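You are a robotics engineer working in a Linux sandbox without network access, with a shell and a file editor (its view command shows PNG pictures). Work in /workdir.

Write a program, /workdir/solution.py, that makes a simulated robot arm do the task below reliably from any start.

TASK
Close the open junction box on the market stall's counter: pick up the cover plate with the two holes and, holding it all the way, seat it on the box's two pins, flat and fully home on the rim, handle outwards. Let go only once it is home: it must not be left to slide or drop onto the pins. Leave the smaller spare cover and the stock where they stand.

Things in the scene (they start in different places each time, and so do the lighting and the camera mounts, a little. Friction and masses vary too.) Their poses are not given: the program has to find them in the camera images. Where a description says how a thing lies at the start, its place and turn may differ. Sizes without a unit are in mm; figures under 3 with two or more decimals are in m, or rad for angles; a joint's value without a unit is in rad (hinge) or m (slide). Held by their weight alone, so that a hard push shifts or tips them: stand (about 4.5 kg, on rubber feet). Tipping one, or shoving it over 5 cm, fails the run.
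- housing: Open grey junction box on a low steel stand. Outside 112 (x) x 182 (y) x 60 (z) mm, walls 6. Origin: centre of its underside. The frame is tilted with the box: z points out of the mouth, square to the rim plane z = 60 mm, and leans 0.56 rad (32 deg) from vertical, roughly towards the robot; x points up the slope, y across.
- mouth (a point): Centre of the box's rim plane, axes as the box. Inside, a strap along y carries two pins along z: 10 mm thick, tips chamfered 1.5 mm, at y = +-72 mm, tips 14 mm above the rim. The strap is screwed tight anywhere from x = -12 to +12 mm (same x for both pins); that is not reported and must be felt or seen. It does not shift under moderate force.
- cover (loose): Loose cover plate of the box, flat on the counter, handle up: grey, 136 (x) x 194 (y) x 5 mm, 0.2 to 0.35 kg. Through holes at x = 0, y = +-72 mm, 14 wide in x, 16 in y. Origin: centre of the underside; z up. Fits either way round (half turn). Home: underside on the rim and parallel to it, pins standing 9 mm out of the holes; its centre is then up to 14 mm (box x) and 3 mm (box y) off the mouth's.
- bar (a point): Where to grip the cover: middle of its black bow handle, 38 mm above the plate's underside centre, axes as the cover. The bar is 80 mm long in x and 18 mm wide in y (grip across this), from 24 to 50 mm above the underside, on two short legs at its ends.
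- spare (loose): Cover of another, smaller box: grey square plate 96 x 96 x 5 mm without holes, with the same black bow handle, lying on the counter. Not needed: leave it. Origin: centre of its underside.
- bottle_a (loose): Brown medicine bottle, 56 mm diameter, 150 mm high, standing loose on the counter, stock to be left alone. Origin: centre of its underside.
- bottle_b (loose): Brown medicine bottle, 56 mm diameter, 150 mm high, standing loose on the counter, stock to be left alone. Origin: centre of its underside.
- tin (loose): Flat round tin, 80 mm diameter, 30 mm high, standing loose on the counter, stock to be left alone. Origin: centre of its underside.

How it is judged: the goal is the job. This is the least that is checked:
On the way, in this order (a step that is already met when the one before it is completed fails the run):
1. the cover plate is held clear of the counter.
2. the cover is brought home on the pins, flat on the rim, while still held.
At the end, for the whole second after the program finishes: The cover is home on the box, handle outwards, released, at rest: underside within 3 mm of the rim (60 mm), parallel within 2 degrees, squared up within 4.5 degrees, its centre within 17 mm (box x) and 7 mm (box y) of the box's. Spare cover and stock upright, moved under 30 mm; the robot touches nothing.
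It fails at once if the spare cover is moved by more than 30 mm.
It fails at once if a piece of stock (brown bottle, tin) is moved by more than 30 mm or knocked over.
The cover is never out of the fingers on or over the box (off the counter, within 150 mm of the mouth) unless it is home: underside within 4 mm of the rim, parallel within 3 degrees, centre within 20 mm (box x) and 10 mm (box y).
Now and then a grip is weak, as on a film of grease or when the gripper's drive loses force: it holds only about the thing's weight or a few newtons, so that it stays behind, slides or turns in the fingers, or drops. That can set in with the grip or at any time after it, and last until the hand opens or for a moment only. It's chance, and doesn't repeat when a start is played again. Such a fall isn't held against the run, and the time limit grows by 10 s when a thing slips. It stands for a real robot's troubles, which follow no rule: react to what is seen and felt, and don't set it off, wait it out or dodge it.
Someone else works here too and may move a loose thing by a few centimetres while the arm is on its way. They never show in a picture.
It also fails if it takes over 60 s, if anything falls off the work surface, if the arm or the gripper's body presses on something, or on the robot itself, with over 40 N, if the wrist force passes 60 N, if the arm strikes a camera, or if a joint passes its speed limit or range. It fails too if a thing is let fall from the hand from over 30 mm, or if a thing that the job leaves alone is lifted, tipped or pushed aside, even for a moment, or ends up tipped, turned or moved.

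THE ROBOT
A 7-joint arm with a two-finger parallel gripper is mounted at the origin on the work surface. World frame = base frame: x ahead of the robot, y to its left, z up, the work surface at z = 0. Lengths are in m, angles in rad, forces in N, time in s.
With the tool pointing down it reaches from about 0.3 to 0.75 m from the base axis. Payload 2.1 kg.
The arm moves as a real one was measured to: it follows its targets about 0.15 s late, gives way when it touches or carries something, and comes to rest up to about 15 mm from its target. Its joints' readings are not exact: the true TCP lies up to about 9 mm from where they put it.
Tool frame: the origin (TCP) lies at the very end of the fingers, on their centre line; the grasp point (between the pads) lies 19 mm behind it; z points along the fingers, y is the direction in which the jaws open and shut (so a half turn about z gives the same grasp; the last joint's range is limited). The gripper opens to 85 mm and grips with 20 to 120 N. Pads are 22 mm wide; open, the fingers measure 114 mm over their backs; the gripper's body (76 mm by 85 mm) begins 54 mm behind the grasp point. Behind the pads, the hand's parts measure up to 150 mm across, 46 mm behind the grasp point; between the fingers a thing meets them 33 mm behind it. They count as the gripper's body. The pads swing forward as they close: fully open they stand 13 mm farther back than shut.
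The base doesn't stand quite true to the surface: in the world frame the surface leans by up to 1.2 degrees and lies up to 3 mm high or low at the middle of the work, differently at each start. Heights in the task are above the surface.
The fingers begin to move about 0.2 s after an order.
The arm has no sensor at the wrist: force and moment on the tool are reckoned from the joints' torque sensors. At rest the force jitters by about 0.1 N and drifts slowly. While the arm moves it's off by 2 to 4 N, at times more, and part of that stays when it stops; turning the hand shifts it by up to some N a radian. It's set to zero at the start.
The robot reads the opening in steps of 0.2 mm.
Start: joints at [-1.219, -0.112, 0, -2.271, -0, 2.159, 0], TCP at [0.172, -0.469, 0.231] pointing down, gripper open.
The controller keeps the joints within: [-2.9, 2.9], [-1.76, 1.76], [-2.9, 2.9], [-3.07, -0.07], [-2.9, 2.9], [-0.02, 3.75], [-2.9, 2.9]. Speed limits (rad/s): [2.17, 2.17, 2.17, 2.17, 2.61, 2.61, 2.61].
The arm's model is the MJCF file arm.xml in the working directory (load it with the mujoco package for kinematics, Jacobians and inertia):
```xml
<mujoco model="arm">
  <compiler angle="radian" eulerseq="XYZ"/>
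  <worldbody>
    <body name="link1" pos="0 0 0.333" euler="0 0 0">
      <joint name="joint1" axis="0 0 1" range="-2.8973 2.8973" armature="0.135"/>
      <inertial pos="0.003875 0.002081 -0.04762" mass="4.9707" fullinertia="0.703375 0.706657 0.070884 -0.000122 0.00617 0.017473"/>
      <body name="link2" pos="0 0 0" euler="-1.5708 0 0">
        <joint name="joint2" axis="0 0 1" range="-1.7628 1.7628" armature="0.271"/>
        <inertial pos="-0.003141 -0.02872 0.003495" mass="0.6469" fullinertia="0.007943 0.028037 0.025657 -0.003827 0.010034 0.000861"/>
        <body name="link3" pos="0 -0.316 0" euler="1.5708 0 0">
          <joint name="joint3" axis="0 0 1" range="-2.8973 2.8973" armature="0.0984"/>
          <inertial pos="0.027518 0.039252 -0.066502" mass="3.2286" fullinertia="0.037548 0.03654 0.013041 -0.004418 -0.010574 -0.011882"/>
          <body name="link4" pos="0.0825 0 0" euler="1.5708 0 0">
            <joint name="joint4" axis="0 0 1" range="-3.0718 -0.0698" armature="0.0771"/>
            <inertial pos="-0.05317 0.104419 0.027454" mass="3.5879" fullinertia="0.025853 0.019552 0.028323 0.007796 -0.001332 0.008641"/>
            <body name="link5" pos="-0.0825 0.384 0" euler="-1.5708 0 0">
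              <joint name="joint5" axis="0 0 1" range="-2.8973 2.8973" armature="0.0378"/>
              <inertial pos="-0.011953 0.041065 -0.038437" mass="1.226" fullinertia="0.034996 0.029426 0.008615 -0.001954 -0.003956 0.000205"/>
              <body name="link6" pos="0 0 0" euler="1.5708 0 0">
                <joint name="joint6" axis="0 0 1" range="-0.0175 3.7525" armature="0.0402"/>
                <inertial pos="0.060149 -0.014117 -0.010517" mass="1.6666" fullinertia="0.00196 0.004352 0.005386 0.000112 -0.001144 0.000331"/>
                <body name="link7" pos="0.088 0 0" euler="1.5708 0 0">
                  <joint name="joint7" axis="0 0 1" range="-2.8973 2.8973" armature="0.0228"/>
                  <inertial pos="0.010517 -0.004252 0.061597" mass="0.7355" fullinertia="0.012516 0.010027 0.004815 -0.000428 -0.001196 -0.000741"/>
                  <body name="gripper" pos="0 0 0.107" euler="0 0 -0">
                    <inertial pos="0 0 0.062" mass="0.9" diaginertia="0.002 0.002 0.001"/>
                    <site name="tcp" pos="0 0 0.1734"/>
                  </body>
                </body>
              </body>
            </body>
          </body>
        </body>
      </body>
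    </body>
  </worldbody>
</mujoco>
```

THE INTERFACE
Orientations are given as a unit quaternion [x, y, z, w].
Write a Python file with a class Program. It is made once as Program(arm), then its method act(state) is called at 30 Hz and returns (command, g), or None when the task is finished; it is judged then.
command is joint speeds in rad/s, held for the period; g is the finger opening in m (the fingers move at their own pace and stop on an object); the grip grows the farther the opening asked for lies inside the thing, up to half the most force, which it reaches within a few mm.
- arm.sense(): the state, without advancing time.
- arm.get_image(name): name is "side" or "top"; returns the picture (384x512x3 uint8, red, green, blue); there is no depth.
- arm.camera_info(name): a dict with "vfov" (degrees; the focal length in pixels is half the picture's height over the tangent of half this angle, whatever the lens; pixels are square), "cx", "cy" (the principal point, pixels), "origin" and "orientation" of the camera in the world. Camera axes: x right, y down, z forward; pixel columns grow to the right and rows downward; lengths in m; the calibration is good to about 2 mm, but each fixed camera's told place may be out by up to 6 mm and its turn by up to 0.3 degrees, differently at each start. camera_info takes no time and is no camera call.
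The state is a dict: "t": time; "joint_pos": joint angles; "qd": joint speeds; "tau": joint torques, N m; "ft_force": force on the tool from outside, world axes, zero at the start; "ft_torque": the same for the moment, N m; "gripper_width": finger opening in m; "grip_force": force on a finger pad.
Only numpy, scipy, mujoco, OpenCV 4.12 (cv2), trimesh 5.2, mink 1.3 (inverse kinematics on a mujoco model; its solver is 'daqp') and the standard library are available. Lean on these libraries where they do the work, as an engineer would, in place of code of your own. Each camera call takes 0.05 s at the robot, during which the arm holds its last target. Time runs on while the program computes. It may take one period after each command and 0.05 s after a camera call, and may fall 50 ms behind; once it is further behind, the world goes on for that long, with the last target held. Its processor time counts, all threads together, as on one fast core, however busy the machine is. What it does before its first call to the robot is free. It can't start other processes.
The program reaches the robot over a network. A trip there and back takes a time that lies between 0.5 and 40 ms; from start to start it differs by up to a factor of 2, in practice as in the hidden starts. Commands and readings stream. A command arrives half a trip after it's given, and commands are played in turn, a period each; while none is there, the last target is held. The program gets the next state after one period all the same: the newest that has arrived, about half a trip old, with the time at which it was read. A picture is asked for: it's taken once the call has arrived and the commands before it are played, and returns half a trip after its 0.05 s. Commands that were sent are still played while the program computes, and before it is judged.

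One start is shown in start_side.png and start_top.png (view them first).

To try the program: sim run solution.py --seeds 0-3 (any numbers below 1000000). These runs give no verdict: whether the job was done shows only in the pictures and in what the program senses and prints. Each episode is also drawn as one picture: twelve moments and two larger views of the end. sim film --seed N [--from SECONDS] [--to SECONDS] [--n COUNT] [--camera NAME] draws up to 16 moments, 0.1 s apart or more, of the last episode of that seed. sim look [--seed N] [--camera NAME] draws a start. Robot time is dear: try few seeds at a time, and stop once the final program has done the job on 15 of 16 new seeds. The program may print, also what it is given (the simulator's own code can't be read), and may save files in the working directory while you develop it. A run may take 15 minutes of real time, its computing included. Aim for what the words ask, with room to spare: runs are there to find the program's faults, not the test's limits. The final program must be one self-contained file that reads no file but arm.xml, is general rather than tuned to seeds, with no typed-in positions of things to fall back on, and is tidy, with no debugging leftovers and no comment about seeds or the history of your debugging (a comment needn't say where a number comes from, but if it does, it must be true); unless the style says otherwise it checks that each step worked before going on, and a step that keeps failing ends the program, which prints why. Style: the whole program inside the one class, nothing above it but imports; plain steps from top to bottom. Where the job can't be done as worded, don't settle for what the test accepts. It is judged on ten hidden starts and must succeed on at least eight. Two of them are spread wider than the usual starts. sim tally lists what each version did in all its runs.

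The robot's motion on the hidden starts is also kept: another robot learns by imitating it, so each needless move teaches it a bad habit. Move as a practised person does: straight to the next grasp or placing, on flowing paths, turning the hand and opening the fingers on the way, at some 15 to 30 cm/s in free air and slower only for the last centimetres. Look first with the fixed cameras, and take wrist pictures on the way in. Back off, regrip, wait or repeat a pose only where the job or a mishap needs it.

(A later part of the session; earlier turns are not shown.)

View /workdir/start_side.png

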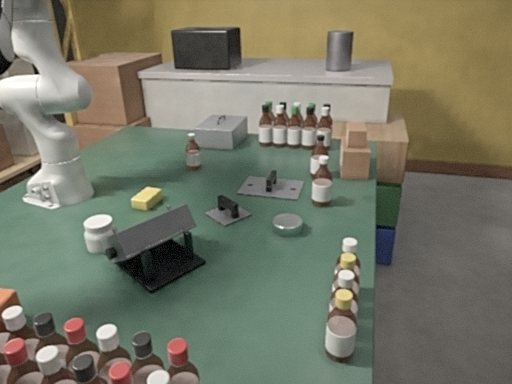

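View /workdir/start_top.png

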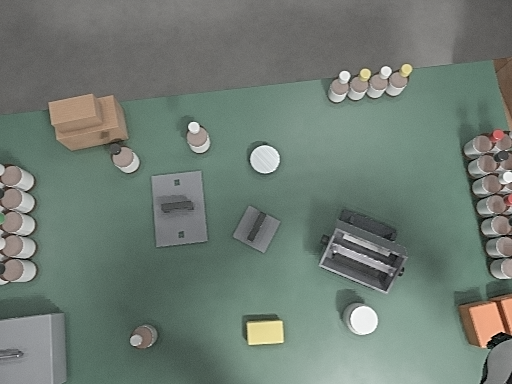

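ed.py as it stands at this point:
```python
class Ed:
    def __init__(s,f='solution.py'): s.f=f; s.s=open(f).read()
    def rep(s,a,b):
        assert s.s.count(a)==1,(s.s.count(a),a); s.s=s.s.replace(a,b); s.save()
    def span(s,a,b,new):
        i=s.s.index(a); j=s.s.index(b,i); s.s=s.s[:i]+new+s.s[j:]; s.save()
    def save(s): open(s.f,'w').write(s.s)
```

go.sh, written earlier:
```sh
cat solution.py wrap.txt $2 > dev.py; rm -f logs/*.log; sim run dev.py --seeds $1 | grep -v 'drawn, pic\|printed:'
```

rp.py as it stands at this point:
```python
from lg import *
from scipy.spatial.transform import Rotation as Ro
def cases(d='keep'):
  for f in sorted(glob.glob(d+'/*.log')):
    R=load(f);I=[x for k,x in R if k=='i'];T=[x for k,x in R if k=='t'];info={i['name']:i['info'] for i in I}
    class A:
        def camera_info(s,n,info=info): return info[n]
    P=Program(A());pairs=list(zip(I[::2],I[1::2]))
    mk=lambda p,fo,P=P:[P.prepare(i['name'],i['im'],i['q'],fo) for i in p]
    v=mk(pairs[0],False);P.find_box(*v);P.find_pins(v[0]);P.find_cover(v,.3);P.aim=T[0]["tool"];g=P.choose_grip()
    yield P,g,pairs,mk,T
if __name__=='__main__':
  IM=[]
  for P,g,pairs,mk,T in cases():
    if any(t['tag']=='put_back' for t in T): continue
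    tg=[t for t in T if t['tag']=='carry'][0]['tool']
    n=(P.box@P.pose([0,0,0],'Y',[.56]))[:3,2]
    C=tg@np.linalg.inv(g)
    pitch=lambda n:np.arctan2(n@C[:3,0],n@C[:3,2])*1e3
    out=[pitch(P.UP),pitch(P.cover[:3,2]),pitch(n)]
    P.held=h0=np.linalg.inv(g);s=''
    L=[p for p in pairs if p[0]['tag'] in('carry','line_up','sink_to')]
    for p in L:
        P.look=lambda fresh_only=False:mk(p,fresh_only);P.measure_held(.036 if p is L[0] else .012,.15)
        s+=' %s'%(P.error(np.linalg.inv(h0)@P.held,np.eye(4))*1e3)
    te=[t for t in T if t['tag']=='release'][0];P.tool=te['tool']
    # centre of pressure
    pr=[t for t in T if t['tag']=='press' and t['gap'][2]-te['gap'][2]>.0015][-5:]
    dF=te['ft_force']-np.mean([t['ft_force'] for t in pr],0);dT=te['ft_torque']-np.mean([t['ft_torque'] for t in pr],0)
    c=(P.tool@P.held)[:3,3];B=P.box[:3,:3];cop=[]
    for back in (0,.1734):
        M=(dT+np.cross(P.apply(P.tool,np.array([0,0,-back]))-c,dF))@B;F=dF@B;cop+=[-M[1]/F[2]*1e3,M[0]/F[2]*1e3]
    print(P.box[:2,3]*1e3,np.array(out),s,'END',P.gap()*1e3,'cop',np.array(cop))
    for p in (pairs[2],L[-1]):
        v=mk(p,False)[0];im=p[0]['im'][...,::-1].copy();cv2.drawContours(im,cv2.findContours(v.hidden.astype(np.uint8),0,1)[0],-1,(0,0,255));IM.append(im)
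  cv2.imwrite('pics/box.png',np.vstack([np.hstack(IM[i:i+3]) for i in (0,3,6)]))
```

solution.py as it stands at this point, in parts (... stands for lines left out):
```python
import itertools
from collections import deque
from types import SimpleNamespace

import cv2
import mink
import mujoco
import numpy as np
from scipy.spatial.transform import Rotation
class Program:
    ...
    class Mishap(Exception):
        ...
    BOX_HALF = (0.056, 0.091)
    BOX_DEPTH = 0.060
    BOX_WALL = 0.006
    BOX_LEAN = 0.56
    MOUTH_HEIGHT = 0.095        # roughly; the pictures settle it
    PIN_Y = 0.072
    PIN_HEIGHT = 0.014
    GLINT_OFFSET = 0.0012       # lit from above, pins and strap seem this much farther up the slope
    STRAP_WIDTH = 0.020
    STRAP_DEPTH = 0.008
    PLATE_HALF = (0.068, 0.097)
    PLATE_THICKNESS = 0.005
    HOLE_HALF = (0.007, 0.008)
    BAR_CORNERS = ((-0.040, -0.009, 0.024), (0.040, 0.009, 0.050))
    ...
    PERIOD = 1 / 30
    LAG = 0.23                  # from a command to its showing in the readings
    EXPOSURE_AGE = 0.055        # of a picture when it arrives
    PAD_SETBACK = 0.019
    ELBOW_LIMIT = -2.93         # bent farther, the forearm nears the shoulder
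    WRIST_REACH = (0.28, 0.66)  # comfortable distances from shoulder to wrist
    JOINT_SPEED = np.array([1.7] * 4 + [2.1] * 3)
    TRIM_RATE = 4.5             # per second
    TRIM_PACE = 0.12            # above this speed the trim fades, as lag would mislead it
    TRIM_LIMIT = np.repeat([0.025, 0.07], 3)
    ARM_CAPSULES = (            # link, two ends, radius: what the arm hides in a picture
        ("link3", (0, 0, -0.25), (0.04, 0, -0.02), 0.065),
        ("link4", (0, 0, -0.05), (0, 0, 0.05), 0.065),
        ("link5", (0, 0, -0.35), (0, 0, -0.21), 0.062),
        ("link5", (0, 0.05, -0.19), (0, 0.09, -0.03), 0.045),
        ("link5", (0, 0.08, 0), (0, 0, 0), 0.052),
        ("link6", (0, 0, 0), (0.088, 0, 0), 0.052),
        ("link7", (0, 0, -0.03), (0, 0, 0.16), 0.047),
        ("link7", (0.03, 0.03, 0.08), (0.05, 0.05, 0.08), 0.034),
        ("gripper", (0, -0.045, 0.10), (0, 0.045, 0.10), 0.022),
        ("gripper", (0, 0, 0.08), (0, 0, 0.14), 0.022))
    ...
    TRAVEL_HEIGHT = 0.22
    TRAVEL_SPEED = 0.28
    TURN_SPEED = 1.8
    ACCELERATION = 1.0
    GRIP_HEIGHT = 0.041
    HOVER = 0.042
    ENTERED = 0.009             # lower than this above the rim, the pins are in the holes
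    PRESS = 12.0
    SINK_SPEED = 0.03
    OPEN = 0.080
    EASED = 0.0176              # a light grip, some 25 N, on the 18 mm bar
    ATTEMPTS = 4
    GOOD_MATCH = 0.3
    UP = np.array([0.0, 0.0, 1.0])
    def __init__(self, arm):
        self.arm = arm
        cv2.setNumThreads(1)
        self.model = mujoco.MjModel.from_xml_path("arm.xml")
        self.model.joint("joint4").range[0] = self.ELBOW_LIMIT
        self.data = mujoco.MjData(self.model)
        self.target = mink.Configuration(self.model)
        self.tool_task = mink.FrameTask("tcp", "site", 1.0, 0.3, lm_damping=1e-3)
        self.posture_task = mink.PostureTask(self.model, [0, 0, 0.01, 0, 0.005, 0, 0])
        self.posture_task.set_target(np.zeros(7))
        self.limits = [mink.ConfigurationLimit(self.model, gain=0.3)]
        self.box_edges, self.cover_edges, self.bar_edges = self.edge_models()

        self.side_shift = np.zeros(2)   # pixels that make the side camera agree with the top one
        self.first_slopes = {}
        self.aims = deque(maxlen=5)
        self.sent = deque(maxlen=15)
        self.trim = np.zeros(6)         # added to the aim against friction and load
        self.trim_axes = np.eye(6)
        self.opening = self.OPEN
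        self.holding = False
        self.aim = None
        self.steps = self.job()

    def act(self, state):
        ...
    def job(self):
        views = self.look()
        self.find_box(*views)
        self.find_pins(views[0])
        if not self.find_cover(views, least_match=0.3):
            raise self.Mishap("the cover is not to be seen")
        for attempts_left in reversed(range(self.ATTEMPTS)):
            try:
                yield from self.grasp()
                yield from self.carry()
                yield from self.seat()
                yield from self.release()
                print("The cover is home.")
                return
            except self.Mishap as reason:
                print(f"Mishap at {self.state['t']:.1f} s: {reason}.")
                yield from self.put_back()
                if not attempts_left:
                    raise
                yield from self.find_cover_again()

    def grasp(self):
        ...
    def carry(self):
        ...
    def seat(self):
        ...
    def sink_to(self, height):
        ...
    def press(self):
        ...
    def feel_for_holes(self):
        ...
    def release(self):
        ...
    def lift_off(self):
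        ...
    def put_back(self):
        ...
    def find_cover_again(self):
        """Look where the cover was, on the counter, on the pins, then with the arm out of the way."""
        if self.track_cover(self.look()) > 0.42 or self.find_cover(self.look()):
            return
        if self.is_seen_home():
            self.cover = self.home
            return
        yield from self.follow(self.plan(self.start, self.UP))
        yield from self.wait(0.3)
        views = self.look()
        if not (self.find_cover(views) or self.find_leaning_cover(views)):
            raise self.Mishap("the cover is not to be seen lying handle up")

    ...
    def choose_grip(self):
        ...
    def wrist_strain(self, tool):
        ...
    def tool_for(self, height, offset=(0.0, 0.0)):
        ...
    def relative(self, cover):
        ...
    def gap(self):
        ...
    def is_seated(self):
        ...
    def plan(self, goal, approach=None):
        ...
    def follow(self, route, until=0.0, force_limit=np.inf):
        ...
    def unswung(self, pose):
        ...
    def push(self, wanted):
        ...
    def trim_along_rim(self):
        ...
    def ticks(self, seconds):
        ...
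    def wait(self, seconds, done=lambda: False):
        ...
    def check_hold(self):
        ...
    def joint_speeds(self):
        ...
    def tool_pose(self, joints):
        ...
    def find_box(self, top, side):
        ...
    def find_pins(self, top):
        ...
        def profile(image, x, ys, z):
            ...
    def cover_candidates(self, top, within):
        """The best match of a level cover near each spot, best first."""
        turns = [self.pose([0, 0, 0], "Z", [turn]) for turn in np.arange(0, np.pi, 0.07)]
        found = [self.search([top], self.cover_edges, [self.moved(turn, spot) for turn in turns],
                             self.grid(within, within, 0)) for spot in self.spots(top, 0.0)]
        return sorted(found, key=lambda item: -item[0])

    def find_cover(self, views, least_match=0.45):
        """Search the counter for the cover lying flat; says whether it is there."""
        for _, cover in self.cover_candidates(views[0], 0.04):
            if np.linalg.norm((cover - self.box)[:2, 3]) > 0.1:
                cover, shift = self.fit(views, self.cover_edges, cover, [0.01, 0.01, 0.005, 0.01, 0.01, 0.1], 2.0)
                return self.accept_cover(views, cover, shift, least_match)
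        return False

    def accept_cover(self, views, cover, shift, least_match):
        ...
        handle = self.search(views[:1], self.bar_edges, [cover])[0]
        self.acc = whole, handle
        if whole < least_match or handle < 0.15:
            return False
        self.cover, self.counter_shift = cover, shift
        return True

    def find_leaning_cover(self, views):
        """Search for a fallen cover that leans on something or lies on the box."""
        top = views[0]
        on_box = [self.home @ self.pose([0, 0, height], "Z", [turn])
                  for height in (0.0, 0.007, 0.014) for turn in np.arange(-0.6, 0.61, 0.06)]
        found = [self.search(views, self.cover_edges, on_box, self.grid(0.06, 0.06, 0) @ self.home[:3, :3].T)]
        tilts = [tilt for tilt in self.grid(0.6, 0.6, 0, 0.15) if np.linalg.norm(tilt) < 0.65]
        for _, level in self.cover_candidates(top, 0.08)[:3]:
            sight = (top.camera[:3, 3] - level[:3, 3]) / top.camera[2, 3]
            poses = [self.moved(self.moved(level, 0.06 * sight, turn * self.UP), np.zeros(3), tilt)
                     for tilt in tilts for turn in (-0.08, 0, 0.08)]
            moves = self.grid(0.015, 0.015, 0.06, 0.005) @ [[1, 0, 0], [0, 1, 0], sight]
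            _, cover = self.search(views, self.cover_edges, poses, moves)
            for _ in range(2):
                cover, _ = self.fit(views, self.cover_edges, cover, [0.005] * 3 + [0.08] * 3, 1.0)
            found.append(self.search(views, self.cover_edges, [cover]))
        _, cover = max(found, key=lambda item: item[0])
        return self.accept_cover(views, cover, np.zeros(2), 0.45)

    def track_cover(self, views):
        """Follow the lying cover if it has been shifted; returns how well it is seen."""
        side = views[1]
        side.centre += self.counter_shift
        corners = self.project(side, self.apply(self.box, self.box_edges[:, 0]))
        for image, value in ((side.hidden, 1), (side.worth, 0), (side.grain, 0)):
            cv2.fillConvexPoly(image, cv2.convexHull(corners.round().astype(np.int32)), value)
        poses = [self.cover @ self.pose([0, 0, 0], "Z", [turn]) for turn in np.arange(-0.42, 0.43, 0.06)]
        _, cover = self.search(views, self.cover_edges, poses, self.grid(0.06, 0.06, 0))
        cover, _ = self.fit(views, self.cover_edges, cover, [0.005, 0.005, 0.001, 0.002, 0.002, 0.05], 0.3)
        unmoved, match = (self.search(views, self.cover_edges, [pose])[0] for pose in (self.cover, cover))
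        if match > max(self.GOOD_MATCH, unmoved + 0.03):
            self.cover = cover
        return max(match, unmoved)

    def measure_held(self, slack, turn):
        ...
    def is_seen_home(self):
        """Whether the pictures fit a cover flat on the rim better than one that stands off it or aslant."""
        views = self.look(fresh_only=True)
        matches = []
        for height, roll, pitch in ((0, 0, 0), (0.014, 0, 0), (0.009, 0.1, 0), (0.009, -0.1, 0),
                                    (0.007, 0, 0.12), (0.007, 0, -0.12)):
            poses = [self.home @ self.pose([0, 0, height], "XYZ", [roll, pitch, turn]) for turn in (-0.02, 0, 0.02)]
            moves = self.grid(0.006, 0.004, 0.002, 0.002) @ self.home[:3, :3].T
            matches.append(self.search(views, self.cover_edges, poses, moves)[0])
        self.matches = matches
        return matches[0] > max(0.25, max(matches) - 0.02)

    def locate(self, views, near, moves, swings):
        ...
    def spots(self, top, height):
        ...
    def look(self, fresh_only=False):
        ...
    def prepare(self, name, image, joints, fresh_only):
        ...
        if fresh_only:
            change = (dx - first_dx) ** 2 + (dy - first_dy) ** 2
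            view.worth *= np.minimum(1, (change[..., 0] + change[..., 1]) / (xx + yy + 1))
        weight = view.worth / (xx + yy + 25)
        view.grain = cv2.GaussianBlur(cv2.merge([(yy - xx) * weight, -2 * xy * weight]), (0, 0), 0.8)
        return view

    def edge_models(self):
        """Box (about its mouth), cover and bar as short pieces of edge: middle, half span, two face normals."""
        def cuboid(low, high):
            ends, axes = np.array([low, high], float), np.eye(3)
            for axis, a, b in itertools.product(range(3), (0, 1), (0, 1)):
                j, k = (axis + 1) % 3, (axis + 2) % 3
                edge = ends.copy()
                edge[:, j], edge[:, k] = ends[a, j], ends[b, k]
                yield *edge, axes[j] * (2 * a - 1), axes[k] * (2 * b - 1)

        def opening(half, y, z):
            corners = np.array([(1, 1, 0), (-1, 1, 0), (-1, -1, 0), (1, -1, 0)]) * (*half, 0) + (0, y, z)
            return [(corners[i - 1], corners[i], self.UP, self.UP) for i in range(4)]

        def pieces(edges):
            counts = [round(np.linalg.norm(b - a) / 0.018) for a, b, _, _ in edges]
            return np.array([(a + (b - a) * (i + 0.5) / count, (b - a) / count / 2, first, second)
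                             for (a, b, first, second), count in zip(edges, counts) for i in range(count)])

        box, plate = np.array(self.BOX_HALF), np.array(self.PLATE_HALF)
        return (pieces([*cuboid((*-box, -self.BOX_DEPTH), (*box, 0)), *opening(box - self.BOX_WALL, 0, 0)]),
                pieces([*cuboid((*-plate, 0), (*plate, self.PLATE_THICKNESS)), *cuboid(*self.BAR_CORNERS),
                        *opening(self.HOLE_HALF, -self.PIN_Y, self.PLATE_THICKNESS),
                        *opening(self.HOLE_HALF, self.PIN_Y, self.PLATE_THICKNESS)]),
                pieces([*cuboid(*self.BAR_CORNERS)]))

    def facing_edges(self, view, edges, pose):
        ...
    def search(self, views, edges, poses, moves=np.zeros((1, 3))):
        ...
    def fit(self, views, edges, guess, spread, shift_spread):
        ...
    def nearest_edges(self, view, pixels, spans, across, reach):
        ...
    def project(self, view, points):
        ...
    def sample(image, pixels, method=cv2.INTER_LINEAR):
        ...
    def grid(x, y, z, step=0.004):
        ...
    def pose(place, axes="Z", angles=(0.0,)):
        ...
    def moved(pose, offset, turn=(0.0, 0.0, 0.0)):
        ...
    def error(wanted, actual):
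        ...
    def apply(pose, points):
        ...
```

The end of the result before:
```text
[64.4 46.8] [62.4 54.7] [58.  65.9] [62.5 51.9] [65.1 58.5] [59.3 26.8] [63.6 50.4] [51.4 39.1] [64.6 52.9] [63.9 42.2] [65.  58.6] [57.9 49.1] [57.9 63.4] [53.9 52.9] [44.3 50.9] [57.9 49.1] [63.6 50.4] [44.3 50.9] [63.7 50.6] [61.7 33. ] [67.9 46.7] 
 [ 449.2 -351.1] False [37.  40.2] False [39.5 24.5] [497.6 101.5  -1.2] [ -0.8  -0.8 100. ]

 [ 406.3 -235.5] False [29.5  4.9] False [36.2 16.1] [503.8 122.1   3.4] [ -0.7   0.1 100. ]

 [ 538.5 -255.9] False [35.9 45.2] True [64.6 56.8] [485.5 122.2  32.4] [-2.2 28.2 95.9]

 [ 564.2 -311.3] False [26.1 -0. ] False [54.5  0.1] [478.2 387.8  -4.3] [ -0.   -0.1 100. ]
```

```bash
cd /workdir; python - <<'E'
from ed import Ed
e=Ed()
e.span('    def find_cover(self','    def find_leaning_cover','''    def find_cover(self, views, within=0.04, least_match=0.45):
        """Search the counter for the cover lying flat; says whether it is there."""
        top, side = views[0], self.behind_box(views[1])
        for _, cover in self.cover_candidates(top, within):
            if np.linalg.norm((cover - self.box)[:2, 3]) > 0.1:
                cover, shift = self.fit([top, side], self.cover_edges, cover,
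                                        [0.01, 0.01, 0.005, 0.01, 0.01, 0.1], 2.0)
                side.centre += shift
                return self.accept_cover([top, side], cover, shift, least_match)
        return False

    def accept_cover(self, views, cover, shift, least_match):
        """Take this for the cover's pose if the pictures bear it out, handle included."""
        if (self.search(views, self.cover_edges, [cover])[0] < least_match
                or self.search(views[:1], self.bar_edges, [cover])[0] < 0.1):
            return False
        self.cover, self.counter_shift = cover, shift
        return True

''')
e.span('        side = views[1]\n        side.centre += self.counter','        poses = [self.cover @','''        views = [views[0], self.behind_box(views[1])]
        views[1].centre += self.counter_shift
''')
e.rep('''    def edge_models(self):''','''    def behind_box(self, view):
        """A copy of the view in which what the box hides counts for nothing."""
        view = copy.deepcopy(view)
        outline = self.project(view, self.apply(self.box, self.box_edges[:, 0]))
        for image, value in ((view.hidden, 1), (view.worth, 0), (view.grain, 0)):
            cv2.fillConvexPoly(image, cv2.convexHull(outline.round().astype(np.int32)), value)
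        return view

    def edge_models(self):''')
e.rep('import itertools\n','import copy\nimport itertools\n')
e.rep('if not self.find_cover(views, least_match=0.3):','if not (self.find_cover(views) or self.find_cover(views, within=0.10, least_match=0.33)):')
e.rep('''self.find_cover(views) or self.find_leaning_cover(views)):''','''self.find_cover(views) or self.find_leaning_cover(views)
                or self.find_cover(views, within=0.10, least_match=0.33)):''')
e.rep('        self.matches = matches\n','')
e.rep('''        self.aim = None
''','''        self.aim = None                 # the tool pose wanted now
        self.held = None                # the cover's pose in the tool frame
        self.home = None                # the cover's pose when seated, holes centred on the pins
        self.setting = None             # the cover's offset from home that is asked for while seating
''')
w=Ed('wrap.txt')
w.rep("r=super().is_seen_home(); print('  home?',r,np.array(s.matches)*100)","s.ms=[]; r=super().is_seen_home(); print('  home?',r,np.array(s.ms)*100)")
w.rep("s.m=r[0];","s.ms=getattr(s,'ms',[])[-5:]+[r[0]];")
E
sed -i 's/P.find_cover(v,.3)/P.find_cover(v,.04,.3)/' rp.py; cat solution.py | sed -n 1,400p; sh go.sh 20-27
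```

```text
import copy
import itertools
from collections import deque
from types import SimpleNamespace

import cv2
import mink
import mujoco
import numpy as np
from scipy.spatial.transform import Rotation


class Program:
    """Seats the cover plate on the junction box's pins.

    Box and cover are found by fitting their edges to both pictures. The held
    cover is measured again just above the box, so that the errors of cameras
    and arm cancel, and is then lowered under force control.

    Poses are 4x4 matrices. The steps are generators: they set self.aim (tool
    pose) and self.opening, and yield once per control period.
    """

    class Mishap(Exception):
        """A step did not work."""

    # Things (m, rad).
    BOX_HALF = (0.056, 0.091)
    BOX_DEPTH = 0.060
    BOX_WALL = 0.006
    BOX_LEAN = 0.56
    MOUTH_HEIGHT = 0.095        # roughly; the pictures settle it
    PIN_Y = 0.072
    PIN_HEIGHT = 0.014
    GLINT_OFFSET = 0.0012       # lit from above, pins and strap seem this much farther up the slope
    STRAP_WIDTH = 0.020
    STRAP_DEPTH = 0.008
    PLATE_HALF = (0.068, 0.097)
    PLATE_THICKNESS = 0.005
    HOLE_HALF = (0.007, 0.008)
    BAR_CORNERS = ((-0.040, -0.009, 0.024), (0.040, 0.009, 0.050))

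    # Robot (m, rad, s).
    PERIOD = 1 / 30
    LAG = 0.23                  # from a command to its showing in the readings
    EXPOSURE_AGE = 0.055        # of a picture when it arrives
    PAD_SETBACK = 0.019
    ELBOW_LIMIT = -2.93         # bent farther, the forearm nears the shoulder
    WRIST_REACH = (0.28, 0.66)  # comfortable distances from shoulder to wrist
    JOINT_SPEED = np.array([1.7] * 4 + [2.1] * 3)
    TRIM_RATE = 4.5             # per second
    TRIM_PACE = 0.12            # above this speed the trim fades, as lag would mislead it
    TRIM_LIMIT = np.repeat([0.025, 0.07], 3)
    ARM_CAPSULES = (            # link, two ends, radius: what the arm hides in a picture
        ("link3", (0, 0, -0.25), (0.04, 0, -0.02), 0.065),
        ("link4", (0, 0, -0.05), (0, 0, 0.05), 0.065),
        ("link5", (0, 0, -0.35), (0, 0, -0.21), 0.062),
        ("link5", (0, 0.05, -0.19), (0, 0.09, -0.03), 0.045),
        ("link5", (0, 0.08, 0), (0, 0, 0), 0.052),
        ("link6", (0, 0, 0), (0.088, 0, 0), 0.052),
        ("link7", (0, 0, -0.03), (0, 0, 0.16), 0.047),
        ("link7", (0.03, 0.03, 0.08), (0.05, 0.05, 0.08), 0.034),
        ("gripper", (0, -0.045, 0.10), (0, 0.045, 0.10), 0.022),
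        ("gripper", (0, 0, 0.08), (0, 0, 0.14), 0.022))

    # Manner of working (m, s, N).
    TRAVEL_HEIGHT = 0.22
    TRAVEL_SPEED = 0.28
    TURN_SPEED = 1.8
    ACCELERATION = 1.0
    GRIP_HEIGHT = 0.041
    HOVER = 0.042
    ENTERED = 0.009             # lower than this above the rim, the pins are in the holes
    PRESS = 12.0
    SINK_SPEED = 0.03
    OPEN = 0.080
    EASED = 0.0176              # a light grip, some 25 N, on the 18 mm bar
    ATTEMPTS = 4
    GOOD_MATCH = 0.3
    UP = np.array([0.0, 0.0, 1.0])

    def __init__(self, arm):
        self.arm = arm
        cv2.setNumThreads(1)
        self.model = mujoco.MjModel.from_xml_path("arm.xml")
        self.model.joint("joint4").range[0] = self.ELBOW_LIMIT
        self.data = mujoco.MjData(self.model)
        self.target = mink.Configuration(self.model)
        self.tool_task = mink.FrameTask("tcp", "site", 1.0, 0.3, lm_damping=1e-3)
        self.posture_task = mink.PostureTask(self.model, [0, 0, 0.01, 0, 0.005, 0, 0])
        self.posture_task.set_target(np.zeros(7))
        self.limits = [mink.ConfigurationLimit(self.model, gain=0.3)]
        self.box_edges, self.cover_edges, self.bar_edges = self.edge_models()

        self.side_shift = np.zeros(2)   # pixels that make the side camera agree with the top one
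        self.first_slopes = {}
        self.aims = deque(maxlen=5)
        self.sent = deque(maxlen=15)
        self.trim = np.zeros(6)         # added to the aim against friction and load
        self.trim_axes = np.eye(6)
        self.opening = self.OPEN
        self.holding = False
        self.aim = None                 # the tool pose wanted now
        self.held = None                # the cover's pose in the tool frame
        self.home = None                # the cover's pose when seated, holes centred on the pins
        self.setting = None             # the cover's offset from home that is asked for while seating
        self.steps = self.job()

    def act(self, state):
        self.state = state
        self.tool = self.tool_pose(state["joint_pos"])
        if self.aim is None:
            self.aim = self.start = self.tool
            self.target.update(state["joint_pos"])
        try:
            next(self.steps)
        except StopIteration:
            return None
        except self.Mishap as reason:
            print(f"Stopped: {reason}.")
            return None
        return self.joint_speeds(), self.opening

    # ------------------------------------------------------------ the job

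    def job(self):
        views = self.look()
        self.find_box(*views)
        self.find_pins(views[0])
        if not (self.find_cover(views) or self.find_cover(views, within=0.10, least_match=0.33)):
            raise self.Mishap("the cover is not to be seen")
        for attempts_left in reversed(range(self.ATTEMPTS)):
            try:
                yield from self.grasp()
                yield from self.carry()
                yield from self.seat()
                yield from self.release()
                print("The cover is home.")
                return
            except self.Mishap as reason:
                print(f"Mishap at {self.state['t']:.1f} s: {reason}.")
                yield from self.put_back()
                if not attempts_left:
                    raise
                yield from self.find_cover_again()

    def grasp(self):
        """Reach for the bar, checking on the way that it is still there, and grip it."""
        self.opening = self.OPEN
        grip = self.choose_grip()
        route = self.plan(self.cover @ grip, self.cover[:3, 2])
        if route.left > 0.15:
            yield from self.follow(route, until=0.075)
            self.track_cover(self.look())
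            route.goal = self.cover @ grip
            if np.linalg.norm(self.error(route.goal, route.end)[:3]) > 0.02:
                route.top_speed = 0.10
        if not (yield from self.follow(route, force_limit=18.0)):
            raise self.Mishap("the fingers met something")
        yield from self.wait(0.6, lambda: np.linalg.norm(self.error(self.aim, self.tool)[:3]) < 0.012)
        self.opening = 0.0
        yield from self.wait(0.35)
        self.trim_axes = np.zeros((6, 6))
        yield from self.wait(1.0, lambda: self.state["grip_force"] > 35)
        self.trim_axes = np.eye(6)
        if self.state["grip_force"] < 35 or not 0.012 < self.state["gripper_width"] < 0.024:
            raise self.Mishap("no firm grip on the bar")
        if self.cover[2, 3] < 0.015:
            self.resting_place = self.cover
        self.held = np.linalg.inv(grip)
        self.holding = True

    def carry(self):
        """Bring the cover to just above the pins, measuring how it sits in the hand."""
        route = self.plan(self.tool_for(self.HOVER), self.way_out)
        yield from self.follow(route, until=0.09)
        self.measure_held(slack=0.036, turn=0.15)
        route.goal = self.tool_for(self.HOVER)
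        yield from self.follow(route)

    def seat(self):
        """Lower the cover over the pins and press it onto the rim."""
        for _ in range(3):
            self.setting = np.array([0.0, 0.0, self.HOVER])
            yield from self.sink_to(self.HOVER + 0.008)
            self.measure_held(slack=0.012, turn=0.06)
            yield from self.sink_to(self.PIN_HEIGHT + 0.007)
            yield from self.press()
            if self.is_seated():
                return
            yield from self.feel_for_holes()
            yield from self.press()
            if self.is_seated():
                return
            yield from self.lift_off()
        raise self.Mishap("the cover does not go home")

    def sink_to(self, height):
        """Descend steadily, which keeps the joints from sticking, and note the force read in free air."""
        forces = deque([self.state["ft_force"]], maxlen=6)
        for _ in self.ticks(2.0):
            if self.gap()[2] < height:
                break
            self.setting[2] = max(height - 0.02, self.setting[2] - self.SINK_SPEED * self.PERIOD)
            self.aim = self.tool_for(self.setting[2])
            yield
            forces.append(self.state["ft_force"])
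        self.free_force = np.median(forces, axis=0)

    def press(self):
        """Go down until the cover stands still under a firm push."""
        heights = deque(maxlen=6)
        entered = False
        self.trim_along_rim()
        for _ in self.ticks(3.0):
            heights.append(self.gap()[2])
            if not entered and heights[-1] < self.ENTERED:
                # The pins guide it now. Bring the holes' upper edges to bear on them, as they
                # will at rest, and ease the grip so that the plate can swivel flat on the rim.
                entered = True
                self.trim_axes = np.zeros((6, 6))
                self.setting[0] -= 0.002
                self.opening = self.EASED
            force = self.push(self.PRESS)
            yield
            still = len(heights) == heights.maxlen and np.ptp(heights) < 0.0004
            eased = not entered or self.state["grip_force"] < 32
            if (still and eased and force > 0.75 * self.PRESS) or heights[-1] < -0.006:
                return

    def feel_for_holes(self):
        """Slide on the pin tips in a widening spiral until the cover sinks."""
        start = self.gap()[2]
        self.opening = 0.0
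        self.trim_along_rim()
        for t in self.ticks(5.0):
            radius, phase = 0.002 + 0.0013 * t, 2 * np.pi * t / 1.7
            self.setting[:2] = radius * np.sin(phase), 0.7 * radius * np.cos(phase)
            self.push(0.7 * self.PRESS)
            yield
            if self.gap()[2] < max(0.003, min(start - 0.004, self.ENTERED)):
                self.setting[:2] = self.gap()[:2]
                return
        self.setting[:2] = 0.0

    def release(self):
        """Ease the push, open, withdraw and check the result."""
        self.cover = self.tool @ self.held
        self.aim = self.tool_for(self.gap()[2] - 0.001, self.setting[:2])
        yield from self.wait(0.1)
        self.holding = False
        self.opening = 0.055
        yield from self.wait(1.0, lambda: self.state["gripper_width"] > 0.022)
        self.trim_axes = np.eye(6)
        yield from self.follow(self.plan(self.moved(self.aim, 0.08 * self.way_out)))
        yield from self.wait(0.25)
        if not self.is_seen_home():
            raise self.Mishap("the cover is not home after letting go")

    # ------------------------------------------------------------ mishaps

    def lift_off(self):
        """Draw the cover straight off the pins."""
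        self.opening = 0.0
        self.trim_axes = np.eye(6)
        rise = self.HOVER - self.relative(self.aim @ self.held)[2]
        if rise > 0.005:
            yield from self.follow(self.plan(self.moved(self.aim, rise * self.box[:3, 2])))
            yield from self.wait(0.3)

    def put_back(self):
        """Lay a cover that is still in the fingers back on the counter, and open."""
        try:
            if self.holding:
                if np.linalg.norm(self.gap()[:2]) < 0.1:
                    yield from self.lift_off()
                route = self.plan(self.moved(self.resting_place, -0.012 * self.UP)
                                  @ np.linalg.inv(self.held), self.UP)
                yield from self.follow(route, until=0.04)
                route.top_speed = 0.05
                yield from self.follow(route, force_limit=10.0)
                yield from self.wait(0.3)
                self.cover = self.resting_place
        except self.Mishap as reason:
            print(f"Mishap at {self.state['t']:.1f} s: {reason}.")
        self.holding = False
        self.trim_axes = np.eye(6)
        self.opening = self.OPEN
        yield from self.wait(1.0, lambda: self.state["gripper_width"] > 0.04)
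        rise = self.cover[2, 3] + 0.11 - self.aim[2, 3]
        if rise > 0.005:
            yield from self.follow(self.plan(self.moved(self.aim, rise * self.UP)))
        yield from self.wait(0.2)

    def find_cover_again(self):
        """Look where the cover was, on the counter, on the pins, then with the arm out of the way."""
        if self.track_cover(self.look()) > 0.42 or self.find_cover(self.look()):
            return
        if self.is_seen_home():
            self.cover = self.home
            return
        yield from self.follow(self.plan(self.start, self.UP))
        yield from self.wait(0.3)
        views = self.look()
        if not (self.find_cover(views) or self.find_leaning_cover(views)
                or self.find_cover(views, within=0.10, least_match=0.33)):
            raise self.Mishap("the cover is not to be seen lying handle up")

    # ------------------------------------------------------------ geometry of the job

    def choose_grip(self):
        """The tool's pose on the cover: least turning that keeps the wrist within reach.

        The hand is pitched along the bar, so that it leans less than the box
        does: a little, to keep the wrist from straightening out, and more for
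        a box near the base.
        """
        options = []
        for half_turn, pitch in itertools.product((0, np.pi), np.linspace(0.21, self.BOX_LEAN, 6)):
            hand = (self.pose([0, 0, self.GRIP_HEIGHT], "YX", [pitch, np.pi])
                    @ self.pose([0, 0, self.PAD_SETBACK]))
            cover = self.cover @ self.pose([0, 0, 0], "Z", [half_turn])
            pick = cover @ hand
            place = self.moved(self.home @ hand, self.HOVER * self.box[:3, 2])
            strain = sum(self.wrist_strain(tool) for tool in (pick, self.moved(pick, 0.18 * self.UP), place))
            now, there, later = (np.arctan2(*self.unswung(tool)[1::-1, 0]) for tool in (self.aim, pick, place))
            turning = abs(there - now) + abs(later - there)
            options.append((100 * strain + turning + 2 * pitch + 100 * (abs(there) > 2.5), cover, hand))
        _, self.cover, hand = min(options, key=lambda option: option[0])
        return hand

    def wrist_strain(self, tool):
        """How far the wrist would lie outside its comfortable reach."""
        shoulder = self.model.body("link1").pos
        flange = self.model.body("gripper").pos[2] + self.model.site("tcp").pos[2]
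        outward = np.cross(np.cross(self.UP, tool[:3, 3]), -tool[:3, 2])
        wrist = (tool[:3, 3] - flange * tool[:3, 2]
                 - self.model.body("link7").pos[0] * outward / np.linalg.norm(outward))
        reach = np.linalg.norm(wrist - shoulder)
        return abs(reach - np.clip(reach, *self.WRIST_REACH))

    def tool_for(self, height, offset=(0.0, 0.0)):
        """The tool pose that holds the cover at this height above its home."""
        return self.home @ self.pose([*offset, height]) @ np.linalg.inv(self.held)

    def relative(self, cover):
        """Offset and rotation vector of a cover from its home, in the box's axes."""
        return self.error(np.linalg.inv(self.home) @ cover, np.eye(4))

    def gap(self):
        return self.relative(self.tool @ self.held)

    def is_seated(self):
        return self.gap()[2] < self.ENTERED and self.is_seen_home()

    # ------------------------------------------------------------ moving

    def plan(self, goal, approach=None):
        """A route with rounded corners: straight, or over the stock and in along `approach`."""
        start, end = self.aim[:3, 3], goal[:3, 3]
        corners, turn_from = [start], 0.0
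        if approach is not None and np.linalg.norm((end - start)[:2]) < 0.07:
            corners.append(end + 0.05 * approach)
        elif approach is not None:
            if start[2] < self.TRAVEL_HEIGHT - 0.04:
                corners.append(np.append(start[:2], self.TRAVEL_HEIGHT))
                turn_from = max(0.0, 0.14 - start[2])
            corners.append(end + approach * max(0.05, self.TRAVEL_HEIGHT - end[2]) / approach[2])
        corners.append(end)
        line = [start]
        for i in range(1, len(corners) - 1):
            corner = corners[i]
            ends = [corner + (corners[j] - corner)
                    * min(0.65 if j in (0, len(corners) - 1) else 0.5,
                          0.13 / (np.linalg.norm(corners[j] - corner) + 1e-6)) for j in (i - 1, i + 1)]
            line += [(1 - u) ** 2 * ends[0] + 2 * u * (1 - u) * corner + u ** 2 * ends[1]
                     for u in np.linspace(0, 1, 12)]
        line = np.array(line + [end])
        along = np.append(0.0, np.cumsum(np.linalg.norm(np.diff(line, axis=0), axis=1)))
        length = along[-1]
        turn = self.error(self.unswung(goal), self.unswung(self.aim))[3:]
        return SimpleNamespace(
            start=self.aim, end=goal, goal=goal, correction=np.zeros(6), line=line, along=along, left=length,
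            turn=turn, turn_from=turn_from, turn_over=max(length - turn_from - 0.07, 0.5 * length),
            speed=0.0, top_speed=self.TRAVEL_SPEED)

    def follow(self, route, until=0.0, force_limit=np.inf):
        """Travel until this much of the route is left, blending in changes of its goal.

        Returns False if stopped short by a force over the limit.
        """
        free_force = self.state["ft_force"]
        u = 0.0
        while route.left > until:
            turning = np.linalg.norm(route.turn) * 6 * u * (1 - u) / route.turn_over
            route.speed = min(route.top_speed, route.speed + self.ACCELERATION * self.PERIOD,
                              0.05 + 2.5 * route.left, self.TURN_SPEED / (turning + 1e-6))
            step = min(route.left, route.speed * self.PERIOD)
            route.correction += ((self.error(route.goal, route.end) - route.correction)
                                 * min(1.0, 2.5 * step / route.left))
seed 20: ran (12.65 s, 0.38 s of it while the program computed)
  peaks (forces smoothed over 0.04 s; joint_speed as a share of its limit): {'wrist_N': 7.78, 'joint_speed': 0.44}; upsets: ['cover was moved 26 mm at 2.5 s']
    box [ 449.9 -387.   103. ] pin -8.5
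    cover [626.8 -30.2   1.1] pitch 0.21
      3.09 track 0.66 [-21.2  14.5   0.1   0.2  -0.2  -0.8]
    0.00-4.83 grasp 
      6.79 locate 0.52 1 [-0.1 -4.5 -1.7 -1.2 -1.3 -8.8] 
    4.83-7.58 carry [-4.5  9.7 60.   4.1  4.6 -7. ] grip 58
    7.58-7.68 sink_to [-3.  10.6 49.4  4.4  4.  -3.6] grip 58
      7.68 locate 0.45 1 [-0.6 -0.2 -1.2 -0.5  3.5 -4.2] 
    7.68-8.68 sink_to [ 0.   0.3 20.2  0.3  0.6  0.3] grip 58
    8.68-9.71 press [-0.9 -1.1 -2.6 -3.4 -3.9 -3.3] grip 27
      home? True [38.6 27.3 27.4 27.7 32.9 29.7]
      home? True [39.4 23.  25.7 26.5 31.4 27.9]
    9.71-11.21 release 
    The cover is home.
seed 21: ran (12.13 s, 0.43 s of it while the program computed)
  peaks (forces smoothed over 0.04 s; joint_speed as a share of its limit): {'wrist_N': 14.13, 'joint_speed': 0.52}
    box [ 501.1 -214.7  100.8] pin -7.7
    cover [558.1  61.8   0.7] pitch 0.21
      3.25 track 0.57 [0. 0. 0. 0. 0. 0.]
    0.00-4.75 grasp 
      6.32 locate 0.50 1 [ 5.5  4.7 -4.3  8.  -9.9  5.5] 
    4.75-7.11 carry [-3.   2.3 62.5 14.3  3.1 25.2] grip 60
    7.11-7.28 sink_to [-6.3  6.1 48.2 14.9  1.3 27.8] grip 60
      7.28 locate 0.54 1 [-0.9  3.2  2.2  9.   6.1 -4.9] 
    7.28-8.20 sink_to [ 0.1  1.2 20.7 -0.4  0.6  1.6] grip 60
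    8.20-9.20 press [ 0.8 -0.6  0.9 -4.5 -4.7  1.4] grip 23
      home? True [33.2 13.5 21.1 17.6 22.  21.8]
      home? True [33.2 11.4 20.4 15.9 22.7 20.5]
    9.20-10.70 release 
    The cover is home.
seed 22: ran (12.96 s, 0.44 s of it while the program computed)
  peaks (forces smoothed over 0.04 s; joint_speed as a share of its limit): {'wrist_N': 14.49, 'joint_speed': 0.61}
    box [ 437.7 -253.9   99. ] pin -9.5
    cover [632.9 106.2  -1.4] pitch 0.21
      3.53 track 0.62 [0. 0. 0. 0. 0. 0.]
    0.00-5.04 grasp 
      7.11 locate 0.52 1 [ -3.2  -2.1   0.5  -3.5  -6.7 -13.7] 
    5.04-7.88 carry [-2.8  5.8 64.9  4.  -5.3 -6.4] grip 59
    7.88-8.04 sink_to [-3.8  5.1 48.5  3.1 -1.2 -3.2] grip 59
      8.04 locate 0.45 1 [ 1.5  0.2  0.2 -1.  -2.1  5.6] 
    8.04-8.97 sink_to [ 0.3  0.7 21.   1.7 -0.5 -0.3] grip 59
    8.97-10.01 press [  1.7   0.6   0.6   3.7 -12.7  -1.6] grip 23
      home? True [29.4 13.9 20.4 15.1 20.2 22.6]
      home? True [35.3 17.3 23.4 20.7 23.  27. ]
    10.01-11.52 release 
    The cover is home.
seed 23: ran (14.79 s, 0.38 s of it while the program computed)
  peaks (forces smoothed over 0.04 s; joint_speed as a share of its limit): {'wrist_N': 10.19, 'joint_speed': 0.58}; upsets: ['cover was moved 27 mm at 3.5 s']
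    box [ 511.8 -346.8  102.3] pin 0.7
    cover [622.5 359.   -2.7] pitch 0.21
      4.19 track 0.47 [21.1 17.  -0.1  0.2  0.1  0.6]
    0.00-5.96 grasp 
      9.03 locate 0.55 1 [-4.7 -3.9  1.5 -8.8  5.3 -3.6] 
    5.96-9.82 carry [ -4.8   5.8  58.6   0.9   6.6 -16.1] grip 58
    9.82-9.92 sink_to [ -4.7   8.5  48.1   2.4   6.5 -15. ] grip 58
      9.92 locate 0.50 1 [ 0.3  0.9 -0.2 -0.4  5.6 -2.6] 
    9.92-10.92 sink_to [-0.   0.7 20.9 -0.1 -0.  -1.4] grip 58
    10.92-11.85 press [-0.6  0.  -0.8 -0.1 -1.7 -0.1] grip 29
      home? True [41.  22.7 25.9 27.3 31.  29.3]
      home? True [46.3 21.5 29.3 28.7 35.2 31.8]
    11.85-13.35 release 
    The cover is home.
seed 24: ran (16.99 s, 0.43 s of it while the program computed)
  peaks (forces smoothed over 0.04 s; joint_speed as a share of its limit): {'wrist_N': 12.24, 'joint_speed': 0.44}; upsets: ['cover was moved 35 mm at 3.2 s']
    box [ 574.2 -316.4   85.5] pin -7.5
    cover [540.1 268.6  -2.1] pitch 0.21
      3.80 track 0.60 [-32.1 -15.   -0.2   1.    0.   -1.5]
    0.00-5.56 grasp 
    Mishap at 6.2 s: the cover slipped out of the fingers.
    6.16-6.86 put_back 
      6.86 track 0.55 [10.8  6.3  0.1  1.  -0.1  2.9]
    6.86-6.86 find_cover_again 
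    cover [518.8 259.8  -2.2] pitch 0.21
    6.86-8.78 grasp 
      11.34 locate 0.52 1 [ 1.5 10.1  3.5  5.4 -4.3 -3.7] 
    8.78-12.14 carry [-3.   8.9 54.6  4.8 12.3  2.2] grip 58
    12.14-12.21 sink_to [-1.9 10.2 48.6  5.9  9.6  2.7] grip 58
      12.21 locate 0.48 1 [-1.  -0.4 -0.2  5.8  6.8 -1. ] 
    12.21-13.28 sink_to [ 0.6  0.5 20.1  1.8 -0.6  0.6] grip 58
    13.28-14.07 press [ 0.5  0.   2.   3.1 -2.9 -1.4] grip 27
      home? True [39.5 25.4 30.5 26.  27.6 28. ]
      home? True [42.7 23.4 33.3 29.7 31.  27.6]
    14.07-15.57 release 
    The cover is home.
seed 25: ran (13.9 s, 0.36 s of it while the program computed)
  peaks (forces smoothed over 0.04 s; joint_speed as a share of its limit): {'wrist_N': 8.91, 'joint_speed': 0.35}
    box [ 496.6 -397.   100.1] pin 2.5
    cover [563.4 245.   -7.9] pitch 0.21
      3.75 track 0.60 [0. 0. 0. 0. 0. 0.]
    0.00-5.27 grasp 
      8.03 locate 0.55 1 [-9.5  2.4 -1.2  4.2  5.2  2.6] 
    5.27-8.83 carry [ -3.1   7.8  57.1   1.5   9.3 -13.2] grip 64
    8.83-8.90 sink_to [ -3.    9.6  49.    2.7   9.3 -13.1] grip 64
      8.90 locate 0.40 1 [-2.3  0.6 -0.   2.4 12.9 -1.8] 
    8.90-9.94 sink_to [ 0.1  0.4 20.8 -0.4  0.4 -1.7] grip 64
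    9.94-10.94 press [-1.1 -0.3 -1.2 -0.4 -1.1 -0.1] grip 23
      home? True [37.1 22.2 26.2 24.7 31.3 26.4]
      home? True [41.2 20.2 28.5 25.2 32.7 28.8]
    10.94-12.45 release 
    The cover is home.
seed 26: ran (12.3 s, 0.42 s of it while the program computed)
  peaks (forces smoothed over 0.04 s; joint_speed as a share of its limit): {'wrist_N': 16.7, 'joint_speed': 0.36}
    box [ 447.7 -235.6   90.5] pin -7.5
    cover [491.8 119.8  -5.6] pitch 0.21
      3.27 track 0.58 [0. 0. 0. 0. 0. 0.]
    0.00-4.81 grasp 
      6.64 locate 0.50 1 [-8.   7.7 -1.6  5.  -1.8  6.5] 
    4.81-7.43 carry [ -4.6   5.9  60.2  -5.3   5.3 -27.1] grip 59
    7.43-7.53 sink_to [ -3.6   4.9  49.7  -3.2   7.3 -23.6] grip 59
      7.53 locate 0.51 1 [ -4.   -5.9   2.3   0.5  10.2 -14.6] 
    7.53-8.57 sink_to [ 0.2  0.1 20.1  1.2 -0.3 -0.3] grip 59
    8.57-9.37 press [ 1.1  0.8  1.7  5.2 -9.1  0.8] grip 23
      home? True [31.  20.5 26.9 21.8 22.1 25.1]
      home? True [36.6 24.8 30.3 27.8 26.8 27.3]
    9.37-10.86 release 
    The cover is home.
seed 27: ran (13.25 s, 0.35 s of it while the program computed)
  peaks (forces smoothed over 0.04 s; joint_speed as a share of its limit): {'wrist_N': 10.31, 'joint_speed': 0.39}; upsets: ['cover was moved 32 mm at 2.9 s']
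    box [ 579.3 -184.2   97.4] pin 0.0
    cover [426.5 246.9   2.1] pitch 0.21
      3.52 track 0.64 [-26.5  17.8   0.    0.3  -0.3  -2.4]
    0.00-5.28 grasp 
      7.42 locate 0.49 1 [-1.6  1.7 -3.7  3.8 -3.5  9.7] 
    5.28-8.19 carry [-3.4  1.9 59.4  2.6  8.1  7. ] grip 59
    8.19-8.29 sink_to [-4.7  3.9 48.4  4.3  8.9 11.2] grip 59
      8.29 locate 0.57 1 [ 0.7 -0.5  0.4 -3.7 -7.1 -4.5] 
    8.29-9.30 sink_to [-0.1  0.3 20.4 -2.5  0.7  1.1] grip 59
    9.30-10.30 press [-0.8  0.3 -1.1 -2.  -0.8  0. ] grip 23
      home? True [42.4 23.  30.7 20.7 33.7 30.9]
      home? True [46.8 21.5 32.2 23.4 36.  32.3]
    10.30-11.80 release 
    The cover is home.
8 run
```

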